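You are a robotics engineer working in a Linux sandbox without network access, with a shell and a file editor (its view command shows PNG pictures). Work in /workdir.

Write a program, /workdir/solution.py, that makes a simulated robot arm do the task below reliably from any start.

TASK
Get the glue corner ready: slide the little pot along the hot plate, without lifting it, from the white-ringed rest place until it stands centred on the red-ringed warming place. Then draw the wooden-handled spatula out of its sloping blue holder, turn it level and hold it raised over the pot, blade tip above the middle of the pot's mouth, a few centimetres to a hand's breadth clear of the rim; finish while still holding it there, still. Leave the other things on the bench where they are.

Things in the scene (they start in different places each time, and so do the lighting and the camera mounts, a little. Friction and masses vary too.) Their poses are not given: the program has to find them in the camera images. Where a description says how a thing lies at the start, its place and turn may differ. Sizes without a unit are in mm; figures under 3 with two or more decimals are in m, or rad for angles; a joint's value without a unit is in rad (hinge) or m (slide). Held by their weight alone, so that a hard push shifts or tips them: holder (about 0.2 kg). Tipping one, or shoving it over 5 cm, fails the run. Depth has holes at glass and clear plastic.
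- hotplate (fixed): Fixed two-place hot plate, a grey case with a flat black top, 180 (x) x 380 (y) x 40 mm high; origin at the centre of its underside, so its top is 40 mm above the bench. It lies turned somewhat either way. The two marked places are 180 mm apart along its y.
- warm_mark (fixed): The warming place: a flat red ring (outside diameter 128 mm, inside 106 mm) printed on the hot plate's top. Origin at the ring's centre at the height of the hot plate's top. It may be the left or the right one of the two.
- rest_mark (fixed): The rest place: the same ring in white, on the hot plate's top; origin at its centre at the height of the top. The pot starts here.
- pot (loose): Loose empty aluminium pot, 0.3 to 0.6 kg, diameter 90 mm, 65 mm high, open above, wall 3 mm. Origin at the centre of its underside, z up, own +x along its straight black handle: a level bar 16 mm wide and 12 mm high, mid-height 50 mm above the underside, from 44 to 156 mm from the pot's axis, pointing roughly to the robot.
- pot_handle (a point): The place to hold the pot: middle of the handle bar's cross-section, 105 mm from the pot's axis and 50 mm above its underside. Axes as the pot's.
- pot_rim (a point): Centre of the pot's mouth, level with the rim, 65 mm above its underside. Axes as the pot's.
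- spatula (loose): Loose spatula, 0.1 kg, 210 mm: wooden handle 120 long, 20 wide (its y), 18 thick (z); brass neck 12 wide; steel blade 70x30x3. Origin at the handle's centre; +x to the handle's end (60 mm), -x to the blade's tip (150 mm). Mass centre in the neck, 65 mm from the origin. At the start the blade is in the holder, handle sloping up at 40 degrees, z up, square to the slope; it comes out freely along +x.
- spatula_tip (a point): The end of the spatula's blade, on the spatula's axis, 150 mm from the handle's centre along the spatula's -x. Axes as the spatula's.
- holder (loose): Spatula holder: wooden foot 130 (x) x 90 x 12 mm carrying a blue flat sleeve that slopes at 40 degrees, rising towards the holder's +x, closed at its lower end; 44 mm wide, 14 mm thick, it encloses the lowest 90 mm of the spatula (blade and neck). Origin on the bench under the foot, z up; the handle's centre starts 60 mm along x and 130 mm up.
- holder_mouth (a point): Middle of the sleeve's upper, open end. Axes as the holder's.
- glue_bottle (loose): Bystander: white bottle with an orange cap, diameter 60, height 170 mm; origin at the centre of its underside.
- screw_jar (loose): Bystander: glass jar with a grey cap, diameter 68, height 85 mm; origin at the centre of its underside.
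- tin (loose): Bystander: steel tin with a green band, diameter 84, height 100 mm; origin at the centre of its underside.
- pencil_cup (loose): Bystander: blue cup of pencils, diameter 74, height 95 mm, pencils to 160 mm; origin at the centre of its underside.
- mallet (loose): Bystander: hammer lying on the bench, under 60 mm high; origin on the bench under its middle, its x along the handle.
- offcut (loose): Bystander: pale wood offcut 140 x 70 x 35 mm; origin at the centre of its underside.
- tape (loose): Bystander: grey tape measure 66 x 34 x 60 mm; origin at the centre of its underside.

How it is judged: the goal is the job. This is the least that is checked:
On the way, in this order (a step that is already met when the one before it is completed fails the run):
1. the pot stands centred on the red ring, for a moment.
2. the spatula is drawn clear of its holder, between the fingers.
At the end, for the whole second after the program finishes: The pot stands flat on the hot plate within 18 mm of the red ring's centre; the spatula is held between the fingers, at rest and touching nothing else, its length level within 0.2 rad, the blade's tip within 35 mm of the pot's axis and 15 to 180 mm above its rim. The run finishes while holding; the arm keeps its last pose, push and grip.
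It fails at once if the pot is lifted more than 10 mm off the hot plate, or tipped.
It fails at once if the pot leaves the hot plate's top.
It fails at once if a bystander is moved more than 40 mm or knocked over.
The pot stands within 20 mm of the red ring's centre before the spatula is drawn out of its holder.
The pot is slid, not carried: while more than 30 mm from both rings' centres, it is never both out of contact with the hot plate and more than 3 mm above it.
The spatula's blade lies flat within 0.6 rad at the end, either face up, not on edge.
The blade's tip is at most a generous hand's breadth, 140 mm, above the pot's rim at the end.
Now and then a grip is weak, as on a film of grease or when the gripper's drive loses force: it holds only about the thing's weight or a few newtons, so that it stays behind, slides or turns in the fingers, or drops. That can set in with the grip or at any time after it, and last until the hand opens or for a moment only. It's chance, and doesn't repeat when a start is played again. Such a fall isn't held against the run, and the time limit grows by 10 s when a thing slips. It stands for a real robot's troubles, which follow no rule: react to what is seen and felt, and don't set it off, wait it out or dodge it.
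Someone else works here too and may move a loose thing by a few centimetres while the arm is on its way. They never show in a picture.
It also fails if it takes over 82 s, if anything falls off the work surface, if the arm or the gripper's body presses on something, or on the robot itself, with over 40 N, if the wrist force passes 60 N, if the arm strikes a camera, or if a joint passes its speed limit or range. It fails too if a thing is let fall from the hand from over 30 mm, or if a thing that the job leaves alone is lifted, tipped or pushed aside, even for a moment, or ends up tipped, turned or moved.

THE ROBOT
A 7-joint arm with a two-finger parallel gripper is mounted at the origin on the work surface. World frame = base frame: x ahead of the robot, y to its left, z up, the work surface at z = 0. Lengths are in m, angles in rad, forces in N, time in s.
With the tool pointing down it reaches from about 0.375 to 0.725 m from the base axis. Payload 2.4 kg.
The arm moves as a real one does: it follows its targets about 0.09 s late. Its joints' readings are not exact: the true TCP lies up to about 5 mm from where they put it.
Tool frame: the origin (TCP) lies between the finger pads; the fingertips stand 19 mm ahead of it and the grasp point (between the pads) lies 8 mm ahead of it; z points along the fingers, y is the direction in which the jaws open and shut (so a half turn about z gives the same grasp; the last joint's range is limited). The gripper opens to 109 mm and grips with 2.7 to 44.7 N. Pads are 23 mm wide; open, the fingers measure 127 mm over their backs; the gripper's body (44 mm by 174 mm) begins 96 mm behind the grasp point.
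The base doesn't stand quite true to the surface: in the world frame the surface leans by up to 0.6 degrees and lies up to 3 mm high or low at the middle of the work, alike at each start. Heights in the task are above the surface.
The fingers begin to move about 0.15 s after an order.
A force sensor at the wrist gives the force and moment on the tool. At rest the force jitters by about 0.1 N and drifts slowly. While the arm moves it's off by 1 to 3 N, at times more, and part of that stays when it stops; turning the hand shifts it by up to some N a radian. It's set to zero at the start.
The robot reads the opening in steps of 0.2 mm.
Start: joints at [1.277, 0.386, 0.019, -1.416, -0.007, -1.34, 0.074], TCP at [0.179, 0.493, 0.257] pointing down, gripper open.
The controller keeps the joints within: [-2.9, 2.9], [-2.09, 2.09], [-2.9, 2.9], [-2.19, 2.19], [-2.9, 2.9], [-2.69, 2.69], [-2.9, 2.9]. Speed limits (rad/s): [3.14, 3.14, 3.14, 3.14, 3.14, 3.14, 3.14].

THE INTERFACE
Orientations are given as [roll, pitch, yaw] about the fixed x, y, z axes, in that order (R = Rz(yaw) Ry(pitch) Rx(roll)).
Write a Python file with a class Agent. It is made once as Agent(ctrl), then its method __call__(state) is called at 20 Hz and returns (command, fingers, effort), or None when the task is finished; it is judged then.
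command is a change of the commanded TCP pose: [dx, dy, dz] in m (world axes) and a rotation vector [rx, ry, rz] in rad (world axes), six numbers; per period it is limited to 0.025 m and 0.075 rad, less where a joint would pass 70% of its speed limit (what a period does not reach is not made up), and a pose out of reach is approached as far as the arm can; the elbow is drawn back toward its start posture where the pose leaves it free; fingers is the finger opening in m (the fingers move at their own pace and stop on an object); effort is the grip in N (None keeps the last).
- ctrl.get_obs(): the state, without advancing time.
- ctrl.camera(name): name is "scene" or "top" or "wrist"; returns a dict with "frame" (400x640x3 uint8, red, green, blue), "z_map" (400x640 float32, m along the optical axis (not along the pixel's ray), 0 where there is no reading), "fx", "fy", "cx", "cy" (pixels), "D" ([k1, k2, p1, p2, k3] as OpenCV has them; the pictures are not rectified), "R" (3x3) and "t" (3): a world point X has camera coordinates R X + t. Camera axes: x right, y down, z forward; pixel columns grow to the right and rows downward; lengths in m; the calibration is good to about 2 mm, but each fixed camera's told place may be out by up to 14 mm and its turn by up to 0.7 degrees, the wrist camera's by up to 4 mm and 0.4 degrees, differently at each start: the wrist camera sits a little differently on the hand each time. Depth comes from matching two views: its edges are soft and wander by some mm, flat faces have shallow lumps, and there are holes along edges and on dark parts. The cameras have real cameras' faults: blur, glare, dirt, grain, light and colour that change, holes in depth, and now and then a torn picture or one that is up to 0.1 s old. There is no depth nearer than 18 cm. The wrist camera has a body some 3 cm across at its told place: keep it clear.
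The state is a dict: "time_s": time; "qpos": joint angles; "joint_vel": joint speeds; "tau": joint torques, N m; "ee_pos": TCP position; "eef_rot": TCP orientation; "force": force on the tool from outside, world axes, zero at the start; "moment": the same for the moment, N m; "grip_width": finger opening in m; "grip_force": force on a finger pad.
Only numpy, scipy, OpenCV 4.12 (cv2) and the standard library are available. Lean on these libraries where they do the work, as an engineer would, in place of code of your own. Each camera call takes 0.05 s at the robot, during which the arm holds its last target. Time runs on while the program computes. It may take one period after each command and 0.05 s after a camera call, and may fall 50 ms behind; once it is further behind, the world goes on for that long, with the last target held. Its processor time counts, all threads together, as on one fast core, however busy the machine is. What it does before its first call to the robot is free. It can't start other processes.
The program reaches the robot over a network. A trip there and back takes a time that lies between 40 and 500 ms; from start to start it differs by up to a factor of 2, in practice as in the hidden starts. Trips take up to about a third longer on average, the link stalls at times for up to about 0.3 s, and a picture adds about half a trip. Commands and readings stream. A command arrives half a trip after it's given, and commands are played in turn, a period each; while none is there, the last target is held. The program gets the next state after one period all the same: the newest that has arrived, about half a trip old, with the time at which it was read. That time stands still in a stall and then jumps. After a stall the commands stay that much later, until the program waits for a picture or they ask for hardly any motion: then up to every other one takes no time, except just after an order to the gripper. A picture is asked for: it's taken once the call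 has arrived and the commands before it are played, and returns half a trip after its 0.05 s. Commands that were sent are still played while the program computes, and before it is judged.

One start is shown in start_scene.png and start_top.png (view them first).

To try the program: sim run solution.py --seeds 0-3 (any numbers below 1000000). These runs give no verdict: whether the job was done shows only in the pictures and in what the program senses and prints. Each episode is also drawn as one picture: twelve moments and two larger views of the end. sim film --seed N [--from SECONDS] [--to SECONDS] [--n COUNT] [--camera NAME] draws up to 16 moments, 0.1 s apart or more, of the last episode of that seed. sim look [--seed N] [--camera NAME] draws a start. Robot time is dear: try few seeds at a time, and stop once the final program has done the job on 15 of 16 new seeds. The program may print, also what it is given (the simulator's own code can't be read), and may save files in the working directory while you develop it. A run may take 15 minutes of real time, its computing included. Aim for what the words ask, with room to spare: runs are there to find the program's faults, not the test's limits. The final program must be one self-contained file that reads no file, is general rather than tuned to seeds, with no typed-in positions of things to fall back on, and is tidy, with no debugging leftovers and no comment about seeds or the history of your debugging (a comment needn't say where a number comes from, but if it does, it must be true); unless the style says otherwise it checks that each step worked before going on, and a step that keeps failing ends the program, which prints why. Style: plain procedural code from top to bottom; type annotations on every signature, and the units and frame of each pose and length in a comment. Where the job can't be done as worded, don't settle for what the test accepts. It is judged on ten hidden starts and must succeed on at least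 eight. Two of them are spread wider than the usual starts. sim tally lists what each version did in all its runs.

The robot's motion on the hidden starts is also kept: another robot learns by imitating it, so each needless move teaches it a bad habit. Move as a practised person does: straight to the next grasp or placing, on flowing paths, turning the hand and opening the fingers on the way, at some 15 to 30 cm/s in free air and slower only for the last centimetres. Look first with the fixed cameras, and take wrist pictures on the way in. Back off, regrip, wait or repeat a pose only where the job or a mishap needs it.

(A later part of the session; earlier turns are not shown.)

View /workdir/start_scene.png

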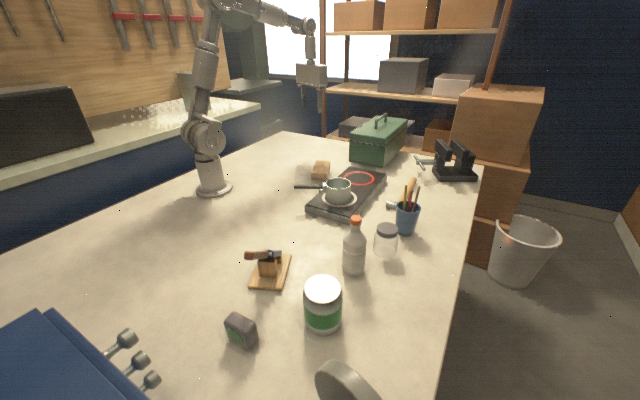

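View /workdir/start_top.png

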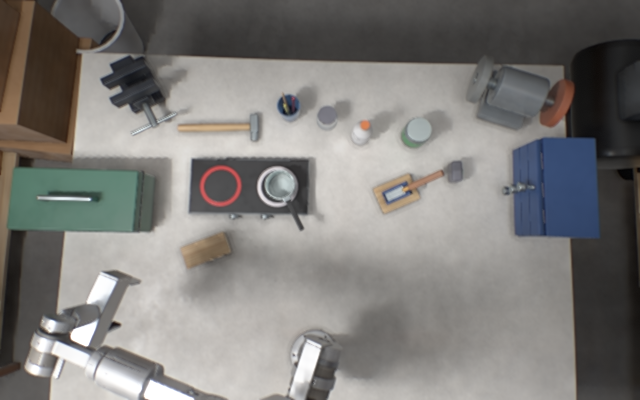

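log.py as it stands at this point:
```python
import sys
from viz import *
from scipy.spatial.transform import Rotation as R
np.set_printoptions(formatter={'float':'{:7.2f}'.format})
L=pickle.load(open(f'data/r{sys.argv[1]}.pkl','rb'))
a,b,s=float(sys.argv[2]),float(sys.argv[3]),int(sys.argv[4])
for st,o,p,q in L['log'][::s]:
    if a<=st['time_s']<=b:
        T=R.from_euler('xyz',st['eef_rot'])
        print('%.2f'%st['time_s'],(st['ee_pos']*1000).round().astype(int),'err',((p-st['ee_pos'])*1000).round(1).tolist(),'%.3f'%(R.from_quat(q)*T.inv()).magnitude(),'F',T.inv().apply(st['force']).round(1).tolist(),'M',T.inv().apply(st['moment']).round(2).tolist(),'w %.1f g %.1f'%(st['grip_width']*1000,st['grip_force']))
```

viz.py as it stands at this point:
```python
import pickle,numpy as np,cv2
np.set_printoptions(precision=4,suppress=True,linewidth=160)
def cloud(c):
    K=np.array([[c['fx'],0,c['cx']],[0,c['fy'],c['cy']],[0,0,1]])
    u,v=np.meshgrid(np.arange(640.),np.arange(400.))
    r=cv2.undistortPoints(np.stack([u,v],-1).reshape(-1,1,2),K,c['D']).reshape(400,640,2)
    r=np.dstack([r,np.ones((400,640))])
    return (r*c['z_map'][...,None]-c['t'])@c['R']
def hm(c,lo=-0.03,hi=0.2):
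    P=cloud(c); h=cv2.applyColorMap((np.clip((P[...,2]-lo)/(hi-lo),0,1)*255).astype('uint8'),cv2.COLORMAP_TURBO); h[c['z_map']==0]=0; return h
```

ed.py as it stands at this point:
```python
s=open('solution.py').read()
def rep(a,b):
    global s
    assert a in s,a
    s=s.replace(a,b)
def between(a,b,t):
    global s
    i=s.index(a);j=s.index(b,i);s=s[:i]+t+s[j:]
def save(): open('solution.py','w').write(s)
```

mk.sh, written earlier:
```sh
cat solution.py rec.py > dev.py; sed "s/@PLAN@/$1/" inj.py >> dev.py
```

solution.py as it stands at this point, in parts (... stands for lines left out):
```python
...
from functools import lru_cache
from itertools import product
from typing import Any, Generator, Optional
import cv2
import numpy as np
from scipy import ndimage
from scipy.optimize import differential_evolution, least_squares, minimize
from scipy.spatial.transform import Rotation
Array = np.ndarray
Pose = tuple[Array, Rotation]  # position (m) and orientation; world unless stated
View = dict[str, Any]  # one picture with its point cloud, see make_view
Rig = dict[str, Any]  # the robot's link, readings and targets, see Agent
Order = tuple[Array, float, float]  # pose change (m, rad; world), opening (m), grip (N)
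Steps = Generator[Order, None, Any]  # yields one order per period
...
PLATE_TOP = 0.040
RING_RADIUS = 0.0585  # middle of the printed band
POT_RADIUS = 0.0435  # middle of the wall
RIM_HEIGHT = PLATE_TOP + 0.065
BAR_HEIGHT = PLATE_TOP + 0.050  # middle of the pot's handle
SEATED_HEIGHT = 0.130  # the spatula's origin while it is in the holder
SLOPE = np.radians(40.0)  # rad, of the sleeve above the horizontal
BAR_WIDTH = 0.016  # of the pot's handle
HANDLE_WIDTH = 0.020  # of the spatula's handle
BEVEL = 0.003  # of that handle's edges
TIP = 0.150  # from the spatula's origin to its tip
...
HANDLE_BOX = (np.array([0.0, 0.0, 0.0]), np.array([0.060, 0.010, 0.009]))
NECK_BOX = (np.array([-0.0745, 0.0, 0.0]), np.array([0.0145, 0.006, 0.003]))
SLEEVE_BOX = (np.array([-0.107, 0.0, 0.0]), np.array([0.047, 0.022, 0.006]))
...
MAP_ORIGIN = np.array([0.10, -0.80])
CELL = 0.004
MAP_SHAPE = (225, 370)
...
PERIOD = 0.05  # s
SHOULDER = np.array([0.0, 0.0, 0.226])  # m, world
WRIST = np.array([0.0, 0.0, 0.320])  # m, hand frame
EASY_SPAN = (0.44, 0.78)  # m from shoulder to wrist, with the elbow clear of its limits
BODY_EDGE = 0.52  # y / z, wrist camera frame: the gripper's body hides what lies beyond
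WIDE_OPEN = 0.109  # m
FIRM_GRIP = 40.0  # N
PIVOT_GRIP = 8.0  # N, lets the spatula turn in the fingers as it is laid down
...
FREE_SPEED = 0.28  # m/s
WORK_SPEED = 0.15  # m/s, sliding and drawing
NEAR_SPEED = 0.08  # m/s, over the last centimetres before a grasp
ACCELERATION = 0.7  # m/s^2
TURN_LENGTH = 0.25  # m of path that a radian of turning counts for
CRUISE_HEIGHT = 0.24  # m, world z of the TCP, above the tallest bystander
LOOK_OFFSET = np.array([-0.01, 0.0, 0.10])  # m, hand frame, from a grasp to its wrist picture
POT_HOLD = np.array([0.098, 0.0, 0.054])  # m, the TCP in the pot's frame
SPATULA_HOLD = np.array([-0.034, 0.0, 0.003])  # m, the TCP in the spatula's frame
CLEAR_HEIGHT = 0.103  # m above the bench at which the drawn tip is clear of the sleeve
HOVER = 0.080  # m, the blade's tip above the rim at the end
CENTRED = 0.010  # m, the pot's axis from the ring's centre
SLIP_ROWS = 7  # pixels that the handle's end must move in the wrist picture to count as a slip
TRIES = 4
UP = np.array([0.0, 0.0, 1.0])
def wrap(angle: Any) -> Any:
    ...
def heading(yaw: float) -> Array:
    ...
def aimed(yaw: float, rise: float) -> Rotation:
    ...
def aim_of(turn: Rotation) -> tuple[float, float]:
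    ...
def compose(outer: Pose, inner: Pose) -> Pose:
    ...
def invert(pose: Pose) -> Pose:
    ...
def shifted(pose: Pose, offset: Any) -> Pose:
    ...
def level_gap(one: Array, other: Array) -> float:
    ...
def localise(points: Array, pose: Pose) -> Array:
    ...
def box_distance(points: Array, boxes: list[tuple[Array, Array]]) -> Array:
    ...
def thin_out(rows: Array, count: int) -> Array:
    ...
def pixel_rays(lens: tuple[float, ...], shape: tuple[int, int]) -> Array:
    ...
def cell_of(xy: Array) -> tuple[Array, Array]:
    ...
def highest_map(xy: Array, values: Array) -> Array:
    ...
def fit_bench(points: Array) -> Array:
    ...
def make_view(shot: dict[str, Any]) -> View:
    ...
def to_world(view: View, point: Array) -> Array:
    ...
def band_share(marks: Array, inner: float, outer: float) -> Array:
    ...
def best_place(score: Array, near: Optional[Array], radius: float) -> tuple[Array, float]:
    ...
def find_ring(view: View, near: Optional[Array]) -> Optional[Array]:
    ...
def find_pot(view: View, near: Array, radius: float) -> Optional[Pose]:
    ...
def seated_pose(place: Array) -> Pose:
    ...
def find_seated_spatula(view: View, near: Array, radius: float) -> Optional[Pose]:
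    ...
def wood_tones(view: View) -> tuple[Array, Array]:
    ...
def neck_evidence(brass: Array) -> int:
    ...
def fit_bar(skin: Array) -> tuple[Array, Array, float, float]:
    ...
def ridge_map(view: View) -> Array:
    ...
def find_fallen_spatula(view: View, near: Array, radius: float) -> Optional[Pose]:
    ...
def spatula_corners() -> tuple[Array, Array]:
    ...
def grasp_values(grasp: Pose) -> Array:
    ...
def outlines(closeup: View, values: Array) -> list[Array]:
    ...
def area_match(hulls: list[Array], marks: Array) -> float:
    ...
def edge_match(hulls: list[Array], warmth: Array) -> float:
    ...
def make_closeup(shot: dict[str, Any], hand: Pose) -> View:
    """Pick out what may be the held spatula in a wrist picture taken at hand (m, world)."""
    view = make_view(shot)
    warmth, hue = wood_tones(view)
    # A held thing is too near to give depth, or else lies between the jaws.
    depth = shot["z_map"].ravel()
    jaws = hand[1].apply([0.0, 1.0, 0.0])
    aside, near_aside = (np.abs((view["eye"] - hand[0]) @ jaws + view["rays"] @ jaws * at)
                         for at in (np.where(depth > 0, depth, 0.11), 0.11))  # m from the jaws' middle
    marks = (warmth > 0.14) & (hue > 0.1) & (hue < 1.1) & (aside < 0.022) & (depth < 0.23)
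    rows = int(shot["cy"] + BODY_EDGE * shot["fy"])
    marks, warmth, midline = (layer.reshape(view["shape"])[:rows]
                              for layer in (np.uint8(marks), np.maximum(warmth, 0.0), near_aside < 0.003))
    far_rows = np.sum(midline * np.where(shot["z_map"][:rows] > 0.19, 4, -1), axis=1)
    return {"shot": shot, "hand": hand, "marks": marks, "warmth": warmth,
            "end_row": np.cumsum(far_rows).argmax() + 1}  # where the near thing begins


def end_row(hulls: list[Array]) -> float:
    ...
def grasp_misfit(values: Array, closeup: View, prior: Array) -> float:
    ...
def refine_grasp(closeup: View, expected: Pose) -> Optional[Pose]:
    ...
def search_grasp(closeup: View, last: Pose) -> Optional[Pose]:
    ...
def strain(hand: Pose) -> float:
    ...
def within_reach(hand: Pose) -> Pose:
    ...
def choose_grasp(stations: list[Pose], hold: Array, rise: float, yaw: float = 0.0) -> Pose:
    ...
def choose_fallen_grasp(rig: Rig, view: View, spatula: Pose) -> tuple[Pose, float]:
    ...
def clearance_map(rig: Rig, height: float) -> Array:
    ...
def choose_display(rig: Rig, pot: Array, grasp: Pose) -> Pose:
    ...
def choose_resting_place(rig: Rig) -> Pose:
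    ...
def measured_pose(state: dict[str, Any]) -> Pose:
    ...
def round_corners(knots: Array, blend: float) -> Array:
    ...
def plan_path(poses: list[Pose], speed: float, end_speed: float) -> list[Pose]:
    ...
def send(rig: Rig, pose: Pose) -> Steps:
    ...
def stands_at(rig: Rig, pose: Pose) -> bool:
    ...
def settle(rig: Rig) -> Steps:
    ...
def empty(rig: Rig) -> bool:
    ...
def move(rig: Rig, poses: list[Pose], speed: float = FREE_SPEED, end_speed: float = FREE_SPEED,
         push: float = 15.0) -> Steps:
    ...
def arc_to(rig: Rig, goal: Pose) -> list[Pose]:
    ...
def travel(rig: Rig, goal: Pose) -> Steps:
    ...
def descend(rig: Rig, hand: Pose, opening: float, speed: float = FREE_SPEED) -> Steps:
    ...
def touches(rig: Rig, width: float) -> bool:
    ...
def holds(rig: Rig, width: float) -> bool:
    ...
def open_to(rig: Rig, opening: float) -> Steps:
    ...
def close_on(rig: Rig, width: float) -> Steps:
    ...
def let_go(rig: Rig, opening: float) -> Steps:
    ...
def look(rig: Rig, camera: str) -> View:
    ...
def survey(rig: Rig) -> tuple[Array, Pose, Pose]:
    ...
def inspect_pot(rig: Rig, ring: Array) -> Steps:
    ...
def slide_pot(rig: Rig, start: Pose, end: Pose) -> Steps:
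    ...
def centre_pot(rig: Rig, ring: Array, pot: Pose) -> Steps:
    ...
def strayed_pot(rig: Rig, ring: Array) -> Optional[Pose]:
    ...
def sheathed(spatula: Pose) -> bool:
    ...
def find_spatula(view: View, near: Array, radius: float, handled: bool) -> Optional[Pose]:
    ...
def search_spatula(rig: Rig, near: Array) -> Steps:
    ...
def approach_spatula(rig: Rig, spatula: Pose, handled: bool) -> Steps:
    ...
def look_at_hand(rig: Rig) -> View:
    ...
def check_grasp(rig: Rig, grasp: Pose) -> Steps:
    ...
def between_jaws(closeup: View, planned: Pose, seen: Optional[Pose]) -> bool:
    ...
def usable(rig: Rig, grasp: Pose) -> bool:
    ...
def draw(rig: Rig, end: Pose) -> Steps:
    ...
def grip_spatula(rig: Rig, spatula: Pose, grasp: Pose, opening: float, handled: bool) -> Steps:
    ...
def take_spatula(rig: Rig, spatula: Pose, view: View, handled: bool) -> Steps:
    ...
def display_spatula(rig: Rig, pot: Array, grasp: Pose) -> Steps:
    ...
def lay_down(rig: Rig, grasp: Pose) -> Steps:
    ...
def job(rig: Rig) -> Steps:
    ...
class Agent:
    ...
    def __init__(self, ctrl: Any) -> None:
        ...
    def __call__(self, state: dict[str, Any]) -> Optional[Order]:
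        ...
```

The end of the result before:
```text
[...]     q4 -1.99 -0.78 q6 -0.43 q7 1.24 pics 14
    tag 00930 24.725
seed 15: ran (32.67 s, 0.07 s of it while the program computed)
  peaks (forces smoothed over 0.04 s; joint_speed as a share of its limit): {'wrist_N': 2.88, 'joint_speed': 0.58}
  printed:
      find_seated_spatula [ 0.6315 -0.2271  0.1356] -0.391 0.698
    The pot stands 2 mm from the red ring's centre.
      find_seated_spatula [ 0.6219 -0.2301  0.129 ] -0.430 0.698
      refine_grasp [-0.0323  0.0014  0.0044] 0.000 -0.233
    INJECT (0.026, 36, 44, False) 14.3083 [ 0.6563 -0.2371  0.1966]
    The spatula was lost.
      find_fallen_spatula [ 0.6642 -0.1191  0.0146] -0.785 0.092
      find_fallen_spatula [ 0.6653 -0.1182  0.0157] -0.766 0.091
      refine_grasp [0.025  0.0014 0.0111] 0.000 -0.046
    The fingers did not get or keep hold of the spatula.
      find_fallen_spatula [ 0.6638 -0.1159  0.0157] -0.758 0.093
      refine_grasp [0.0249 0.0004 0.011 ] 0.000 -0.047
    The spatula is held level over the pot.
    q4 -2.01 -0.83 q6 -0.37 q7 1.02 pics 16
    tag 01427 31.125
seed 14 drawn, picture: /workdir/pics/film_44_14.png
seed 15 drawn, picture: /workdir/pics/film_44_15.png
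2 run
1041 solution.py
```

```bash
cd /workdir; python3 log.py 01427 19.5 23 3 | cut -c1-150; python3 - <<'E'
from viz import *
L=pickle.load(open('data/r01427.pkl','rb'));M=pickle.load(open('data/r00930.pkl','rb'))
P=[L['pics'][i][2] for i in (8,10,15,16)]+[M['pics'][i][2] for i in (9,13)]
I=[c['frame'][...,::-1] for c in P]
cv2.imwrite('m.png',np.vstack([np.hstack(I[:3]),np.hstack(I[3:])]))
E
```

View /workdir/m.png

```bash
cd /workdir; sed -n '1,75p;/-- the job/,$p' solution.py
```

```text
19.62 [ 680 -131  125] err [-0.6, -0.8, -14.8] 3.139 F [0.4, 0.4, -0.6] M [0.01, -0.03, 0.03] w 56.1 g 0.0
19.77 [ 681 -132  113] err [-0.5, -0.7, -14.7] 3.139 F [-0.7, 0.5, -1.0] M [0.01, -0.02, -0.0] w 56.1 g 0.0
19.92 [ 681 -132  102] err [-0.4, -0.7, -15.3] 3.139 F [-0.1, 0.4, -0.5] M [-0.0, -0.05, 0.01] w 56.1 g 0.0
20.07 [ 681 -132   89] err [-0.4, -0.8, -14.6] 3.139 F [0.1, 0.1, -0.6] M [0.0, -0.04, -0.0] w 56.1 g 0.0
20.23 [ 682 -133   77] err [-0.4, -0.9, -14.6] 3.139 F [0.4, 0.3, -0.3] M [0.0, -0.03, 0.01] w 56.1 g 0.0
20.38 [ 682 -133   65] err [-0.4, -0.8, -14.6] 3.139 F [-0.3, 0.2, 0.1] M [0.01, -0.05, 0.01] w 56.1 g 0.0
20.52 [ 683 -134   53] err [-0.4, -0.8, -14.6] 3.139 F [-0.1, 0.2, -0.9] M [0.0, -0.04, 0.01] w 56.1 g 0.0
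20.67 [ 683 -134   42] err [-0.5, -0.7, -12.0] 3.139 F [0.0, 1.2, -0.8] M [0.02, -0.03, 0.02] w 56.1 g 0.0
20.82 [ 683 -134   31] err [-0.6, -0.5, -2.4] 3.139 F [0.3, -0.1, -0.2] M [0.01, -0.04, 0.0] w 56.1 g 0.0
21.09 [ 683 -134   29] err [-0.9, -0.3, -0.2] 3.139 F [0.0, 0.9, -0.3] M [0.03, -0.02, 0.02] w 56.1 g 0.0
21.24 [ 683 -134   29] err [-0.9, -0.3, -0.2] 3.139 F [0.0, 1.0, -0.5] M [0.03, -0.03, 0.02] w 56.1 g 0.0
21.40 [ 683 -134   29] err [-0.9, -0.3, -0.2] 3.139 F [-0.1, 1.2, -0.4] M [0.03, -0.03, 0.02] w 38.9 g 0.0
21.55 [ 683 -135   29] err [-0.8, -0.1, 0.2] 3.138 F [1.0, 1.1, -0.7] M [-0.07, 0.01, 0.19] w 19.9 g 39.4
21.70 [ 683 -135   29] err [-0.8, -0.0, 8.3] 3.138 F [0.4, 0.1, -0.3] M [0.07, -0.03, 0.04] w 19.9 g 39.5
21.85 [ 680 -135   32] err [2.3, -0.1, 29.4] 3.132 F [-0.9, 0.4, 1.1] M [-0.04, -0.1, 0.02] w 19.9 g 6.2
21.99 [ 682 -135   53] err [0.8, 0.4, 32.8] 3.134 F [1.3, -0.3, -0.3] M [0.04, -0.03, 0.01] w 6.6 g 0.0
22.15 [ 684 -136   83] err [-1.2, 0.9, 2.6] 3.138 F [0.8, 0.7, -1.5] M [0.04, -0.01, 0.01] w 0.5 g 0.0
22.30 [ 683 -135   85] err [-0.3, -0.0, 0.5] 3.137 F [0.4, 0.2, -0.5] M [0.0, -0.04, 0.01] w 9.5 g 0.0
22.44 [ 683 -135   85] err [-0.3, -0.2, 1.1] 3.138 F [0.5, 0.1, -0.2] M [0.01, -0.03, 0.01] w 29.6 g 0.0
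22.60 [ 683 -134   85] err [-1.3, 0.5, 8.7] 3.138 F [0.6, 0.4, -0.2] M [0.02, -0.02, 0.01] w 51.9 g 0.0
22.75 [ 682 -134   91] err [-2.9, 2.5, 26.2] 3.138 F [-0.3, 0.4, 0.9] M [0.02, -0.02, 0.01] w 55.9 g 0.0
22.90 [ 680 -133  111] err [-4.4, 5.1, 39.9] 3.138 F [0.6, -0.4, -0.0] M [0.0, -0.03, 0.02] w 56.1 g 0.0
```

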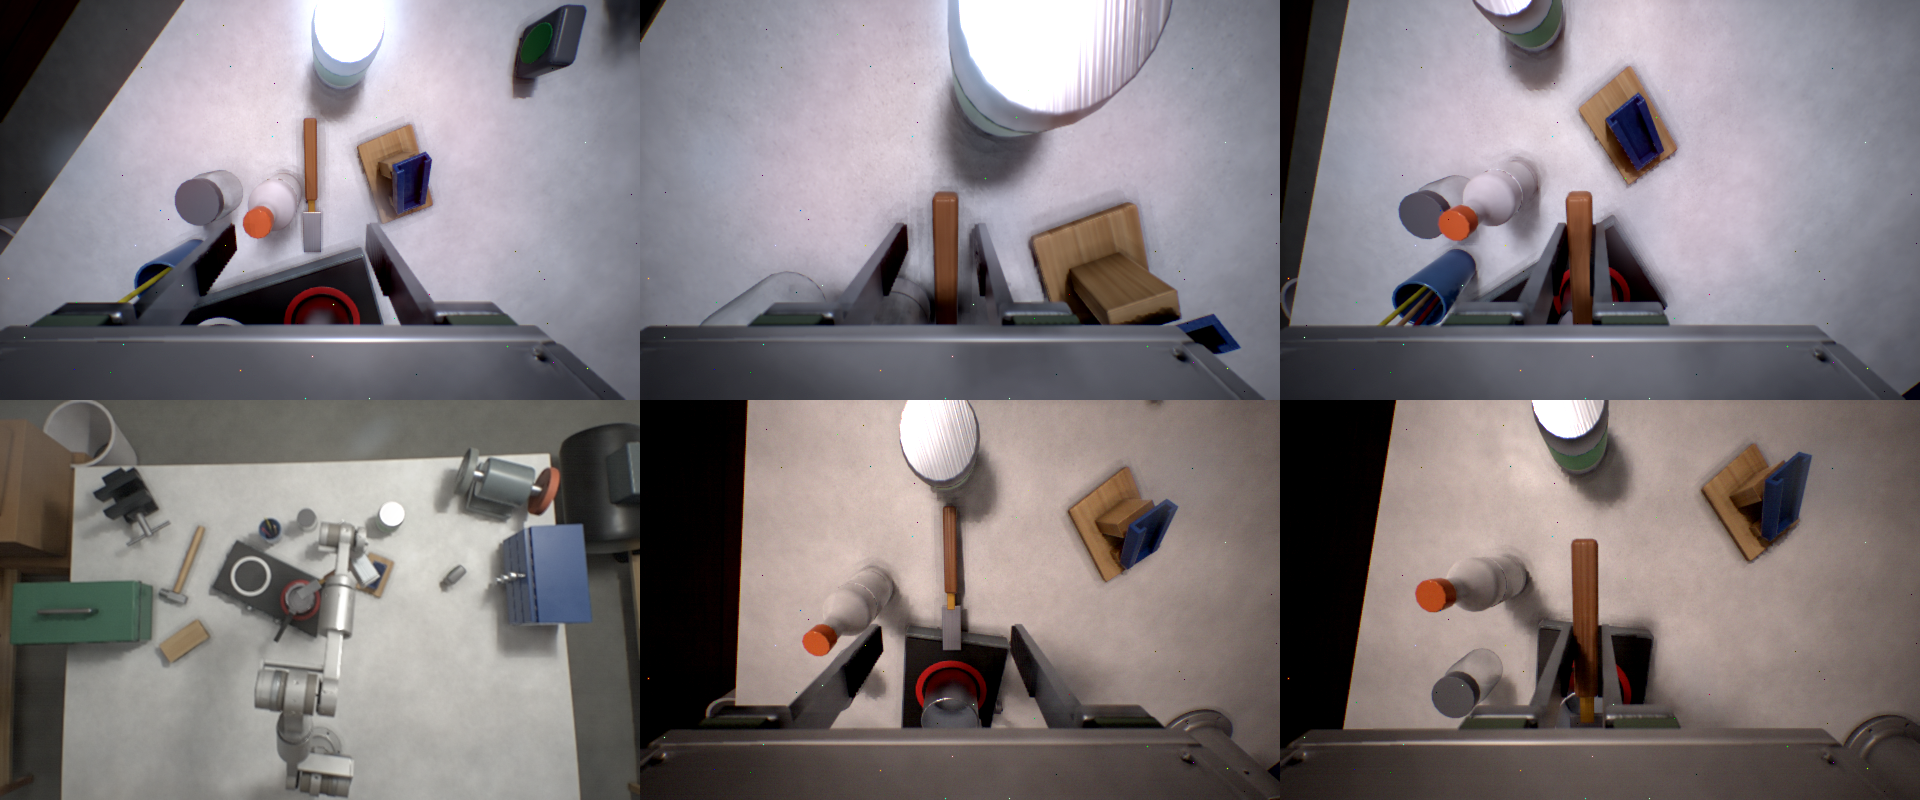

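```text
"""Slide the pot onto the red ring, then hold the spatula level above it.

Units are m, rad, s and N. "World" is the robot's base frame. "Bench frame" has the
world's x and y, with the height above the bench's surface as its third coordinate.
"Hand frame" is the tool frame turned half round about x: its origin is the TCP, x points
to the wrist camera's side, y across the jaws and z back along the fingers. A "grasp" is
the hand's pose in the frame of the thing it holds.
"""
from functools import lru_cache
from itertools import product
from typing import Any, Generator, Optional

import cv2
import numpy as np
from scipy import ndimage
from scipy.optimize import differential_evolution, least_squares, minimize
from scipy.spatial.transform import Rotation

Array = np.ndarray
Pose = tuple[Array, Rotation]  # position (m) and orientation; world unless stated
View = dict[str, Any]  # one picture with its point cloud, see make_view
Rig = dict[str, Any]  # the robot's link, readings and targets, see Agent
Order = tuple[Array, float, float]  # pose change (m, rad; world), opening (m), grip (N)
Steps = Generator[Order, None, Any]  # yields one order per period

cv2.setNumThreads(1)

# Sizes of the things (m); heights are above the bench.
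PLATE_TOP = 0.040
RING_RADIUS = 0.0585  # middle of the printed band
POT_RADIUS = 0.0435  # middle of the wall
RIM_HEIGHT = PLATE_TOP + 0.065
BAR_HEIGHT = PLATE_TOP + 0.050  # middle of the pot's handle
SEATED_HEIGHT = 0.130  # the spatula's origin while it is in the holder
SLOPE = np.radians(40.0)  # rad, of the sleeve above the horizontal
BAR_WIDTH = 0.016  # of the pot's handle
HANDLE_WIDTH = 0.020  # of the spatula's handle
BEVEL = 0.003  # of that handle's edges
TIP = 0.150  # from the spatula's origin to its tip
# Boxes as (centre, half sizes), m, spatula frame.
HANDLE_BOX = (np.array([0.0, 0.0, 0.0]), np.array([0.060, 0.010, 0.009]))
NECK_BOX = (np.array([-0.0745, 0.0, 0.0]), np.array([0.0145, 0.006, 0.003]))
SLEEVE_BOX = (np.array([-0.107, 0.0, 0.0]), np.array([0.047, 0.022, 0.006]))

# Maps of the work area: first cell's (x, y) and cell size in m, world; cells along x and y.
MAP_ORIGIN = np.array([0.10, -0.80])
CELL = 0.004
MAP_SHAPE = (225, 370)

# The robot.
PERIOD = 0.05  # s
SHOULDER = np.array([0.0, 0.0, 0.226])  # m, world
WRIST = np.array([0.0, 0.0, 0.320])  # m, hand frame
EASY_SPAN = (0.44, 0.78)  # m from shoulder to wrist, with the elbow clear of its limits
BODY_EDGE = 0.52  # y / z, wrist camera frame: the gripper's body hides what lies beyond
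WIDE_OPEN = 0.109  # m
FIRM_GRIP = 40.0  # N
PIVOT_GRIP = 8.0  # N, lets the spatula turn in the fingers as it is laid down

# The motion.
FREE_SPEED = 0.28  # m/s
WORK_SPEED = 0.15  # m/s, sliding and drawing
NEAR_SPEED = 0.08  # m/s, over the last centimetres before a grasp
ACCELERATION = 0.7  # m/s^2
TURN_LENGTH = 0.25  # m of path that a radian of turning counts for
CRUISE_HEIGHT = 0.24  # m, world z of the TCP, above the tallest bystander
LOOK_OFFSET = np.array([-0.01, 0.0, 0.10])  # m, hand frame, from a grasp to its wrist picture
POT_HOLD = np.array([0.098, 0.0, 0.054])  # m, the TCP in the pot's frame
SPATULA_HOLD = np.array([-0.034, 0.0, 0.003])  # m, the TCP in the spatula's frame
CLEAR_HEIGHT = 0.103  # m above the bench at which the drawn tip is clear of the sleeve
HOVER = 0.080  # m, the blade's tip above the rim at the end
CENTRED = 0.010  # m, the pot's axis from the ring's centre
SLIP_ROWS = 7  # pixels that the handle's end must move in the wrist picture to count as a slip
TRIES = 4

# ---------------------------------------------------------------- the job

def look(rig: Rig, camera: str) -> View:
    """Take a picture; the top camera's also adds to the map of the things on the bench."""
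    view = make_view(rig["ctrl"].camera(camera))
    if camera == "top":
        below_arm = np.where(view["heights"] < 0.19, view["heights"], np.nan)  # m above the bench
        rig["heights"] = np.fmax(rig["heights"], below_arm)
    return view


def survey(rig: Rig) -> tuple[Array, Pose, Pose]:
    """The red ring's centre, the pot and the spatula (m, world) from the fixed cameras."""
    ring = pot = spatula = None
    for camera in ("top", "top", "scene") * 2:
        view = look(rig, camera)
        ring = find_ring(view, None) if ring is None else ring
        if ring is not None:
            pot = pot or find_pot(view, ring, 0.28)
        spatula = spatula or find_seated_spatula(view, SHOULDER, 0.9)
        if pot and spatula:
            return ring, pot, spatula
    missing = "red ring" if ring is None else "spatula" if pot else "pot"
    raise RuntimeError(f"the fixed cameras do not show the {missing}")


def inspect_pot(rig: Rig, ring: Array) -> Steps:
    """The ring's centre and the pot's pose (m, world) from the wrist camera."""
    for attempt in range(TRIES):
        view = look(rig, "wrist")
        seen = find_ring(view, ring)
        ring = ring if seen is None else seen
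        pot = find_pot(view, ring, 0.28)
        if pot and (seen is not None or attempt > 0):
            return to_world(view, np.r_[ring[:2], PLATE_TOP]), pot
        if attempt > 0:
            yield from travel(rig, shifted(rig["target"], [-0.02, 0.0, 0.05]))
    raise RuntimeError("the wrist camera does not show the pot")


def slide_pot(rig: Rig, start: Pose, end: Pose) -> Steps:
    """Take the pot's handle with the hand at start and slide it to end (m, world)."""
    if not (yield from descend(rig, start, WIDE_OPEN)):
        print("The fingers met something on the way to the pot's handle.")
        return
    rig["opening"] = 0.04  # m
    yield from settle(rig)
    rest = rig["state"]["force"][2]
    if not (yield from close_on(rig, BAR_WIDTH)):
        print("The grip on the pot's handle is not firm.")
        return
    sink = 0.0  # m, world z: keeps the pot's weight on the plate and off the fingers
    for place, turn in plan_path([rig["target"], end], WORK_SPEED, WORK_SPEED):
        borne = rest - rig["state"]["force"][2]  # N
        sink = np.clip(sink + 0.00007 * (borne - 0.5), -0.003, 0.003)
        yield from send(rig, (place - sink * UP, turn))
        if not touches(rig, BAR_WIDTH) or np.linalg.norm(rig["state"]["force"]) > 25.0:
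            print("The pot does not follow the hand.")
            break
    yield from settle(rig)


def centre_pot(rig: Rig, ring: Array, pot: Pose) -> Steps:
    """Slide the pot until it is seen on the ring's centre; returns both (m, world)."""
    grasp = choose_grasp([pot, (ring, pot[1])], POT_HOLD, 0.0, np.pi)
    yield from travel(rig, shifted(compose(pot, grasp), LOOK_OFFSET))
    ring, pot = yield from inspect_pot(rig, ring)
    for _ in range(TRIES):
        if level_gap(pot[0], ring) < CENTRED:
            break
        grasp = choose_grasp([pot, (ring, pot[1])], POT_HOLD, 0.0, np.pi)
        yield from slide_pot(rig, compose(pot, grasp), compose((ring, pot[1]), grasp))
        yield from let_go(rig, WIDE_OPEN)
        ring, pot = yield from inspect_pot(rig, ring)
    print(f"The pot stands {1000 * level_gap(pot[0], ring):.0f} mm from the red ring's centre.")
    if level_gap(pot[0], ring) >= CENTRED:
        raise RuntimeError("the pot could not be centred on the red ring")
    return ring, pot


def strayed_pot(rig: Rig, ring: Array) -> Optional[Pose]:
    """The pot's pose (m, world) if two top pictures show it off the ring (m, world)."""
    for _ in range(2):
        view = look(rig, "top")
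        seen, pot = find_ring(view, ring), find_pot(view, ring, 0.12)
        if seen is None or pot is None or level_gap(pot[0], seen) < 0.014:
            return None
    return pot[0] + ring - seen, pot[1]


def sheathed(spatula: Pose) -> bool:
    """Whether a spatula (m, world) slopes up out of something and has to be drawn lengthwise."""
    return spatula[0][2] > 0.10 and aim_of(spatula[1])[1] > 0.25


def find_spatula(view: View, near: Array, radius: float, handled: bool) -> Optional[Pose]:
    """The spatula's pose (m, world), in its holder or not, within radius (m) of near (m, world).
    Once it has been handled it may hang crooked in the sleeve."""
    seated = find_seated_spatula(view, near, radius)
    if seated and not handled:
        return seated
    loose = find_fallen_spatula(view, near, radius)
    crooked = seated and loose and sheathed(loose) and level_gap(loose[0], seated[0]) > 0.02
    return loose if crooked else seated or loose


def search_spatula(rig: Rig, near: Array) -> Steps:
    """Rise over near (m, world) and find the lost spatula; returns its pose (m, world)."""
    yaw = np.arctan2(near[1], near[0])
    place = heading(yaw) * np.clip(np.hypot(*near[:2]) - 0.06, 0.40, 0.62) + 0.30 * UP
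    turn = aimed(np.clip(aim_of(rig["target"][1])[0], yaw - 1.0, yaw + 1.0), 0.0)
    yield from travel(rig, (place, turn))
    for camera in ("wrist", "wrist", "top", "scene", "top"):
        spatula = find_spatula(look(rig, camera), near, 0.4, handled=True)
        if spatula:
            return spatula
    raise RuntimeError("no camera shows the spatula")


def approach_spatula(rig: Rig, spatula: Pose, handled: bool) -> Steps:
    """Come over the spatula (m, world); returns its pose (m, world) in a wrist view, and the view."""
    for _ in range(TRIES):
        grasp = choose_grasp([spatula], SPATULA_HOLD, -aim_of(spatula[1])[1] / 3)
        place, turn = shifted(compose(spatula, grasp), LOOK_OFFSET)
        if not sheathed(spatula):
            place[2] = max(place[2], 0.21)  # m, world: the open fingers stay above the bystanders
        yield from travel(rig, within_reach((place, turn)))
        for _ in range(2):
            view = look(rig, "wrist")
            seen = find_spatula(view, spatula[0], 0.14, handled)
            if seen:
                break
        if seen is None:
            spatula = yield from search_spatula(rig, spatula[0])
        elif level_gap(seen[0], spatula[0]) > 0.06 or (seen[1] * spatula[1].inv()).magnitude() > 0.5:
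            spatula = seen
        else:
            return seen, view
    raise RuntimeError("the wrist camera does not find the spatula where it is expected")


def look_at_hand(rig: Rig) -> View:
    """Take a close-up of what the fingers hold."""
    shot = rig["ctrl"].camera("wrist")
    return make_closeup(shot, measured_pose(rig["ctrl"].get_obs()))


def check_grasp(rig: Rig, grasp: Pose) -> Steps:
    """Look at the held spatula; returns the grasp (m, spatula frame) and whether it slipped."""
    yield from settle(rig)
    for _ in range(2):
        if empty(rig):
            return grasp, True
        closeup = look_at_hand(rig)
        expected = end_row(outlines(closeup, grasp_values(grasp)))
        yield from send(rig, rig["target"])
        if abs(closeup["end_row"] - expected) < SLIP_ROWS:
            return grasp, False
    seen = search_grasp(closeup, grasp)
    if seen and abs(end_row(outlines(closeup, grasp_values(seen))) - expected) < SLIP_ROWS:
        return grasp, False
    print("The spatula has shifted in the fingers.")
    return seen or (grasp[0], aimed(0.0, -1.5)), True  # out of sight, it hangs straight down


def between_jaws(closeup: View, planned: Pose, seen: Optional[Pose]) -> bool:
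    """Whether the handle still lies where the planned grasp (m, spatula frame) needs it."""
    if seen:
        return bool(np.all(np.abs(seen[0] - planned[0])[:2] < [0.014, 0.010]))
    return (abs(closeup["end_row"] - end_row(outlines(closeup, grasp_values(planned)))) < 3 * SLIP_ROWS
            and area_match(outlines(closeup, grasp_values(planned)), closeup["marks"]) > 0.1)


def usable(rig: Rig, grasp: Pose) -> bool:
    """Whether a grasp (m, spatula frame) is firm, well on the handle, and can hold the blade flat."""
    on_edge = rig["state"]["grip_width"] < HANDLE_WIDTH - 0.0013  # the handle is thinner than wide
    return (holds(rig, HANDLE_WIDTH) and not on_edge
            and grasp[0][0] < 0.04 and abs(aim_of(grasp[1])[1]) < 0.7)


def draw(rig: Rig, end: Pose) -> Steps:
    """Draw the spatula by moving the hand straight to end (m, world). If the grip fails while
    the blade is still well inside the sleeve, pushes it back and returns False."""
    start = rig["target"]
    for pose in plan_path([start, end], WORK_SPEED, WORK_SPEED):
        yield from send(rig, pose)
        if not holds(rig, HANDLE_WIDTH) and np.linalg.norm(pose[0] - start[0]) < 0.07:
            yield from move(rig, [(0.85 * start[0] + 0.15 * pose[0], start[1])], NEAR_SPEED, push=4.0)
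            return False
    return True


def grip_spatula(rig: Rig, spatula: Pose, grasp: Pose, opening: float, handled: bool) -> Steps:
    """Come down at opening (m) on the spatula (m, world) and close at grasp (m, spatula frame).
    Returns the grasp as the wrist camera sees it, or None if there is no firm one."""
    hand = compose(spatula, grasp)
    yield from descend(rig, hand, opening, FREE_SPEED if sheathed(spatula) else NEAR_SPEED)
    if np.linalg.norm(rig["target"][0] - hand[0]) > 0.008:
        return None
    yield from settle(rig)
    closeup = look_at_hand(rig)
    if not sheathed(spatula):  # what it lies on is also too near to give depth
        closeup["end_row"] = end_row(outlines(closeup, grasp_values(grasp)))
    seen = refine_grasp(closeup, grasp)
    in_place = handled or between_jaws(closeup, grasp, seen)
    if in_place and (yield from close_on(rig, HANDLE_WIDTH)):
        return seen or grasp
    return None


def take_spatula(rig: Rig, spatula: Pose, view: View, handled: bool) -> Steps:
    """Draw the spatula (m, world) from its holder, or lift it from where it fell.

    Returns the grasp (m, spatula frame), or None if the spatula stayed behind.
    """
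    axis = spatula[1].apply([1.0, 0.0, 0.0])  # world
    if sheathed(spatula):
        tip = spatula[0] - TIP * axis
        climb = to_world(view, np.r_[tip[:2], CLEAR_HEIGHT])[2] - tip[2]  # m
        way = axis * np.clip(climb / axis[2], 0.04, 0.12)  # m, world
        stations = [spatula, (spatula[0] + way, spatula[1])]
        grasp, opening = choose_grasp(stations, SPATULA_HOLD, -aim_of(spatula[1])[1] / 3), 0.09
    else:
        way = UP * max(0.10, 0.20 - spatula[0][2])
        grasp, opening = choose_fallen_grasp(rig, view, spatula)
    place, turn = compose(spatula, grasp)  # the hand, m, world
    end = (place + way, turn)
    grasp = yield from grip_spatula(rig, spatula, grasp, opening, handled)
    if grasp and (yield from (draw(rig, end) if sheathed(spatula) else move(rig, [end]))):
        seen, _ = yield from check_grasp(rig, grasp)
        lag = seen[0][0] - grasp[0][0]  # m that the spatula stayed behind
        swung_free = (seen[1] * grasp[1].inv()).magnitude() > 0.6
        if sheathed(spatula) and lag > 0.005 and not (swung_free or empty(rig)):
            yield from move(rig, [(end[0] + lag * axis, turn)], WORK_SPEED)
            seen, _ = yield from check_grasp(rig, seen)
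        if not empty(rig):
            return seen
    print("The fingers did not get or keep hold of the spatula.")
    yield from let_go(rig, opening)
    return None


def display_spatula(rig: Rig, pot: Array, grasp: Pose) -> Steps:
    """Carry the spatula level over the pot (m, world), making up for a passing slip.

    Returns whether it is seen to be held there, and the latest grasp (m, spatula frame).
    """
    for _ in range(3):
        if not usable(rig, grasp):
            break
        goal = compose(choose_display(rig, pot, grasp), (grasp[0] * [1.0, 0.0, 1.0], grasp[1]))
        rise = aim_of(goal[1])[1]
        level = [within_reach((place, aimed(aim_of(turn)[0], rise))) for place, turn in arc_to(rig, goal)]
        yield from move(rig, level + [goal])
        grasp, slipped = yield from check_grasp(rig, grasp)
        if stands_at(rig, goal) and not slipped and usable(rig, grasp):
            return True, grasp
    return False, grasp


def lay_down(rig: Rig, grasp: Pose) -> Steps:
    """Lay the spatula, hanging at grasp (m, spatula frame), on clear bench with its tip trailing.

    Returns its pose there (m, world), or None if it fell on the way.
    """
    spot = choose_resting_place(rig)
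    place, turn = rig["target"]
    # The TCP's way (m, the spot's frame), from a height at which the hanging blade clears all.
    over, *glide = (shifted(spot, [x, 0.0, z]) for x, z in
                    ((-0.14, 0.36), (-0.14, 0.23), (-0.03, 0.10), (0.0, 0.026)))
    rising = (np.r_[place[:2], over[0][2]], turn)
    yield from move(rig, [within_reach(pose) for pose in (rising, over, glide[0])])
    if empty(rig):
        return None
    rig["grip"] = PIVOT_GRIP
    yield from move(rig, glide[1:], WORK_SPEED, NEAR_SPEED, push=25.0)
    yield from let_go(rig, WIDE_OPEN)
    return shifted(spot, [-grasp[0][0], 0.0, 0.012])


def job(rig: Rig) -> Steps:
    """The whole task; poses are in m, world."""
    rig["target"] = measured_pose(rig["state"])
    far_ring, pot, spatula = survey(rig)
    ring, pot = yield from centre_pot(rig, far_ring, pot)
    spatula = (spatula[0] + ring - far_ring, spatula[1])  # takes out the fixed camera's offset
    for attempt in range(TRIES):
        spatula = spatula or (yield from search_spatula(rig, rig["state"]["ee_pos"]))
        spatula, view = yield from approach_spatula(rig, spatula, handled=attempt > 0)
        strayed = strayed_pot(rig, ring)
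        if strayed:
            print("The pot has been moved off the ring.")
            ring, pot = yield from centre_pot(rig, ring, strayed)
            continue
        grasp = yield from take_spatula(rig, spatula, view, handled=attempt > 0)
        if grasp is None:
            continue
        done, grasp = yield from display_spatula(rig, pot[0], grasp)
        if done:
            print("The spatula is held level over the pot.")
            return
        print("The spatula was lost." if empty(rig) else "The spatula needs a new grip.")
        spatula = None if empty(rig) else (yield from lay_down(rig, grasp))
    raise RuntimeError("the spatula could not be held over the pot")


class Agent:
    """Plays the job's orders to the robot, one per period."""

    def __init__(self, ctrl: Any) -> None:
        self.rig: Rig = {
            "ctrl": ctrl,
            "state": None,  # the newest reading
            "target": None,  # the hand's commanded pose, m, world
            "opening": WIDE_OPEN,  # m, commanded
            "grip": FIRM_GRIP,  # N, commanded
            "heights": np.full(MAP_SHAPE, np.nan),  # map of the things' heights, m above the bench
        }
        self.steps = job(self.rig)

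    def __call__(self, state: dict[str, Any]) -> Optional[Order]:
        self.rig["state"] = state
        try:
            return next(self.steps, None)
        except RuntimeError as reason:
            print(f"Stopped: {reason}.")
            return None
```

```bash
cd /workdir; python3 - <<'E'
from ed import *
rep("BAR_HEIGHT = PLATE_TOP + 0.050  # middle of the pot's handle\n","")
rep("TRIES = 4","TRIES = 5")
rep("WIDE_OPEN = 0.109","PAD_SIGHT = 0.25  # y / z, wrist camera frame: the line of sight to the pads' middle\nWIDE_OPEN = 0.109")
rep('''            "end_row": np.cumsum(far_rows).argmax() + 1}''','''            "end_row": np.cumsum(far_rows[:pad_row]).argmax() + 1}''')
rep('''    return {"shot": shot''','''    pad_row = int(shot["cy"] + PAD_SIGHT * shot["fy"])
    return {"shot": shot''')
rep("see make_view","see make_view and make_closeup");rep("one picture with its point cloud,","what is drawn from one picture,")
rep('''    def __call__(self, state: dict[str, Any]) -> Optional[Order]:
''','''    def __call__(self, state: dict[str, Any]) -> Optional[Order]:
        """The next order (see Order for its units), or None when the job is over."""
''')
save()
E
cat > ev.py <<'E'
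from solution import *
import pickle,glob
for f in sorted(glob.glob('keep/r*'))+['data/r01427.pkl','data/r00930.pkl']:
  L=pickle.load(open(f,'rb'));v=make_view(L['pics'][-2][2]);v0=make_view(L['pics'][0][2]);r=find_ring(v0,None)
  h=measured_pose(L['log'][-1][0]);P=localise(v['points'],(r*[1,1,0],aimed(aim_of(h[1])[0],0)))
  B=P[(abs(P[:,1])<.035)&(P[:,0]>-.04)&(P[:,0]<.05)&(P[:,2]>.155)&(P[:,2]<.22)]
  print(f,len(B),len(B)>40 and np.round([np.percentile(B[:,0],1)*1e3,np.median(B[:,1])*1e3,np.median(B[:,2])*1e3-105]))
E
python3 ev.py; sh mk.sh "{'00018':('weak',50,999,True)}"; sim run dev.py --seeds 13 | grep -v "spatula None"
```

```text
keep/r00018.pkl 119 [ 6. -4. 77.]
keep/r00272.pkl 13 False
keep/r00930.pkl 100 [12. -1. 76.]
keep/r01401.pkl 113 [ 3. -1. 75.]
keep/r01427.pkl 117 [ 6.  2. 76.]
keep/r01738.pkl 109 [ 6. -6. 76.]
keep/r01907.pkl 106 [ 7. -2. 80.]
keep/r02343.pkl 104 [14. -2. 81.]
keep/r02431.pkl 81 [ 5. -1. 79.]
keep/r03159.pkl 39 False
keep/r03607.pkl 82 [15.  1. 70.]
keep/r03745.pkl 42 [-2.  1. 75.]
keep/r04498.pkl 41 [13.  1. 79.]
keep/r05892.pkl 0 False
data/r01427.pkl 120 [ 5.  1. 73.]
data/r00930.pkl 79 [15. -3. 79.]
seed 13: ran (18.58 s, 0.23 s of it while the program computed)
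  peaks (forces smoothed over 0.04 s; joint_speed as a share of its limit): {'wrist_N': 3.67, 'joint_speed': 0.54}
  printed:
      find_seated_spatula [ 0.6054 -0.2846  0.1429] -0.495 0.698
    The pot stands 2 mm from the red ring's centre.
      find_seated_spatula [ 0.5839 -0.2918  0.1285] -0.413 0.698
      refine_grasp [0.0171 0.0013 0.0051] 0.000 -0.233
    INJECT ('weak', 50, 999, True) 14.8 [ 0.6035 -0.2055  0.237 ]
      search_grasp [0.0666 0.0015 0.0051] 0.000 -1.548
    The spatula is held level over the pot.
    q4 -1.9 -0.79 q6 -0.49 q7 1.06 pics 9
    tag 00018 16.7667
seed 13 drawn, picture: /workdir/pics/film_45_13.png
1 run
```

```bash
cd /workdir; python3 - <<'E'
from ed import *
rep('''    if seen and abs(end_row(outlines(closeup, grasp_values(seen))) - expected) < SLIP_ROWS:''','''    if (seen and (seen[1] * grasp[1].inv()).magnitude() < 0.15
            and abs(end_row(outlines(closeup, grasp_values(seen))) - expected) < SLIP_ROWS):''')
save()
E
sh mk.sh "{'00018':('weak',50,999,True)}"; sim run dev.py --seeds 13 | grep -v "spatula None"
```

```text
seed 13: ran (39.2 s, 0.17 s of it while the program computed)
  peaks (forces smoothed over 0.04 s; joint_speed as a share of its limit): {'wrist_N': 3.39, 'joint_speed': 0.54}
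  printed:
      find_seated_spatula [ 0.6054 -0.2846  0.1429] -0.495 0.698
    The pot stands 2 mm from the red ring's centre.
      find_seated_spatula [ 0.5842 -0.2915  0.1286] -0.413 0.698
      refine_grasp [0.0169 0.0016 0.0048] 0.000 -0.233
    INJECT ('weak', 50, 999, True) 14.8417 [ 0.603  -0.1936  0.2377]
      search_grasp [0.0663 0.0015 0.0047] 0.000 -1.543
    The spatula has shifted in the fingers.
    The spatula needs a new grip.
      find_fallen_spatula [ 0.3836 -0.2976  0.0166] 2.107 0.096
      find_fallen_spatula [ 0.3888 -0.2933  0.0164] 2.082 0.092
      refine_grasp [-0.0311 -0.0008  0.013 ] 0.000 -0.346
    The spatula is held level over the pot.
    q4 -2.03 -0.79 q6 -0.37 q7 2.55 pics 15
    tag 00018 37.5667
seed 13 drawn, picture: /workdir/pics/film_46_13.png
1 run
```

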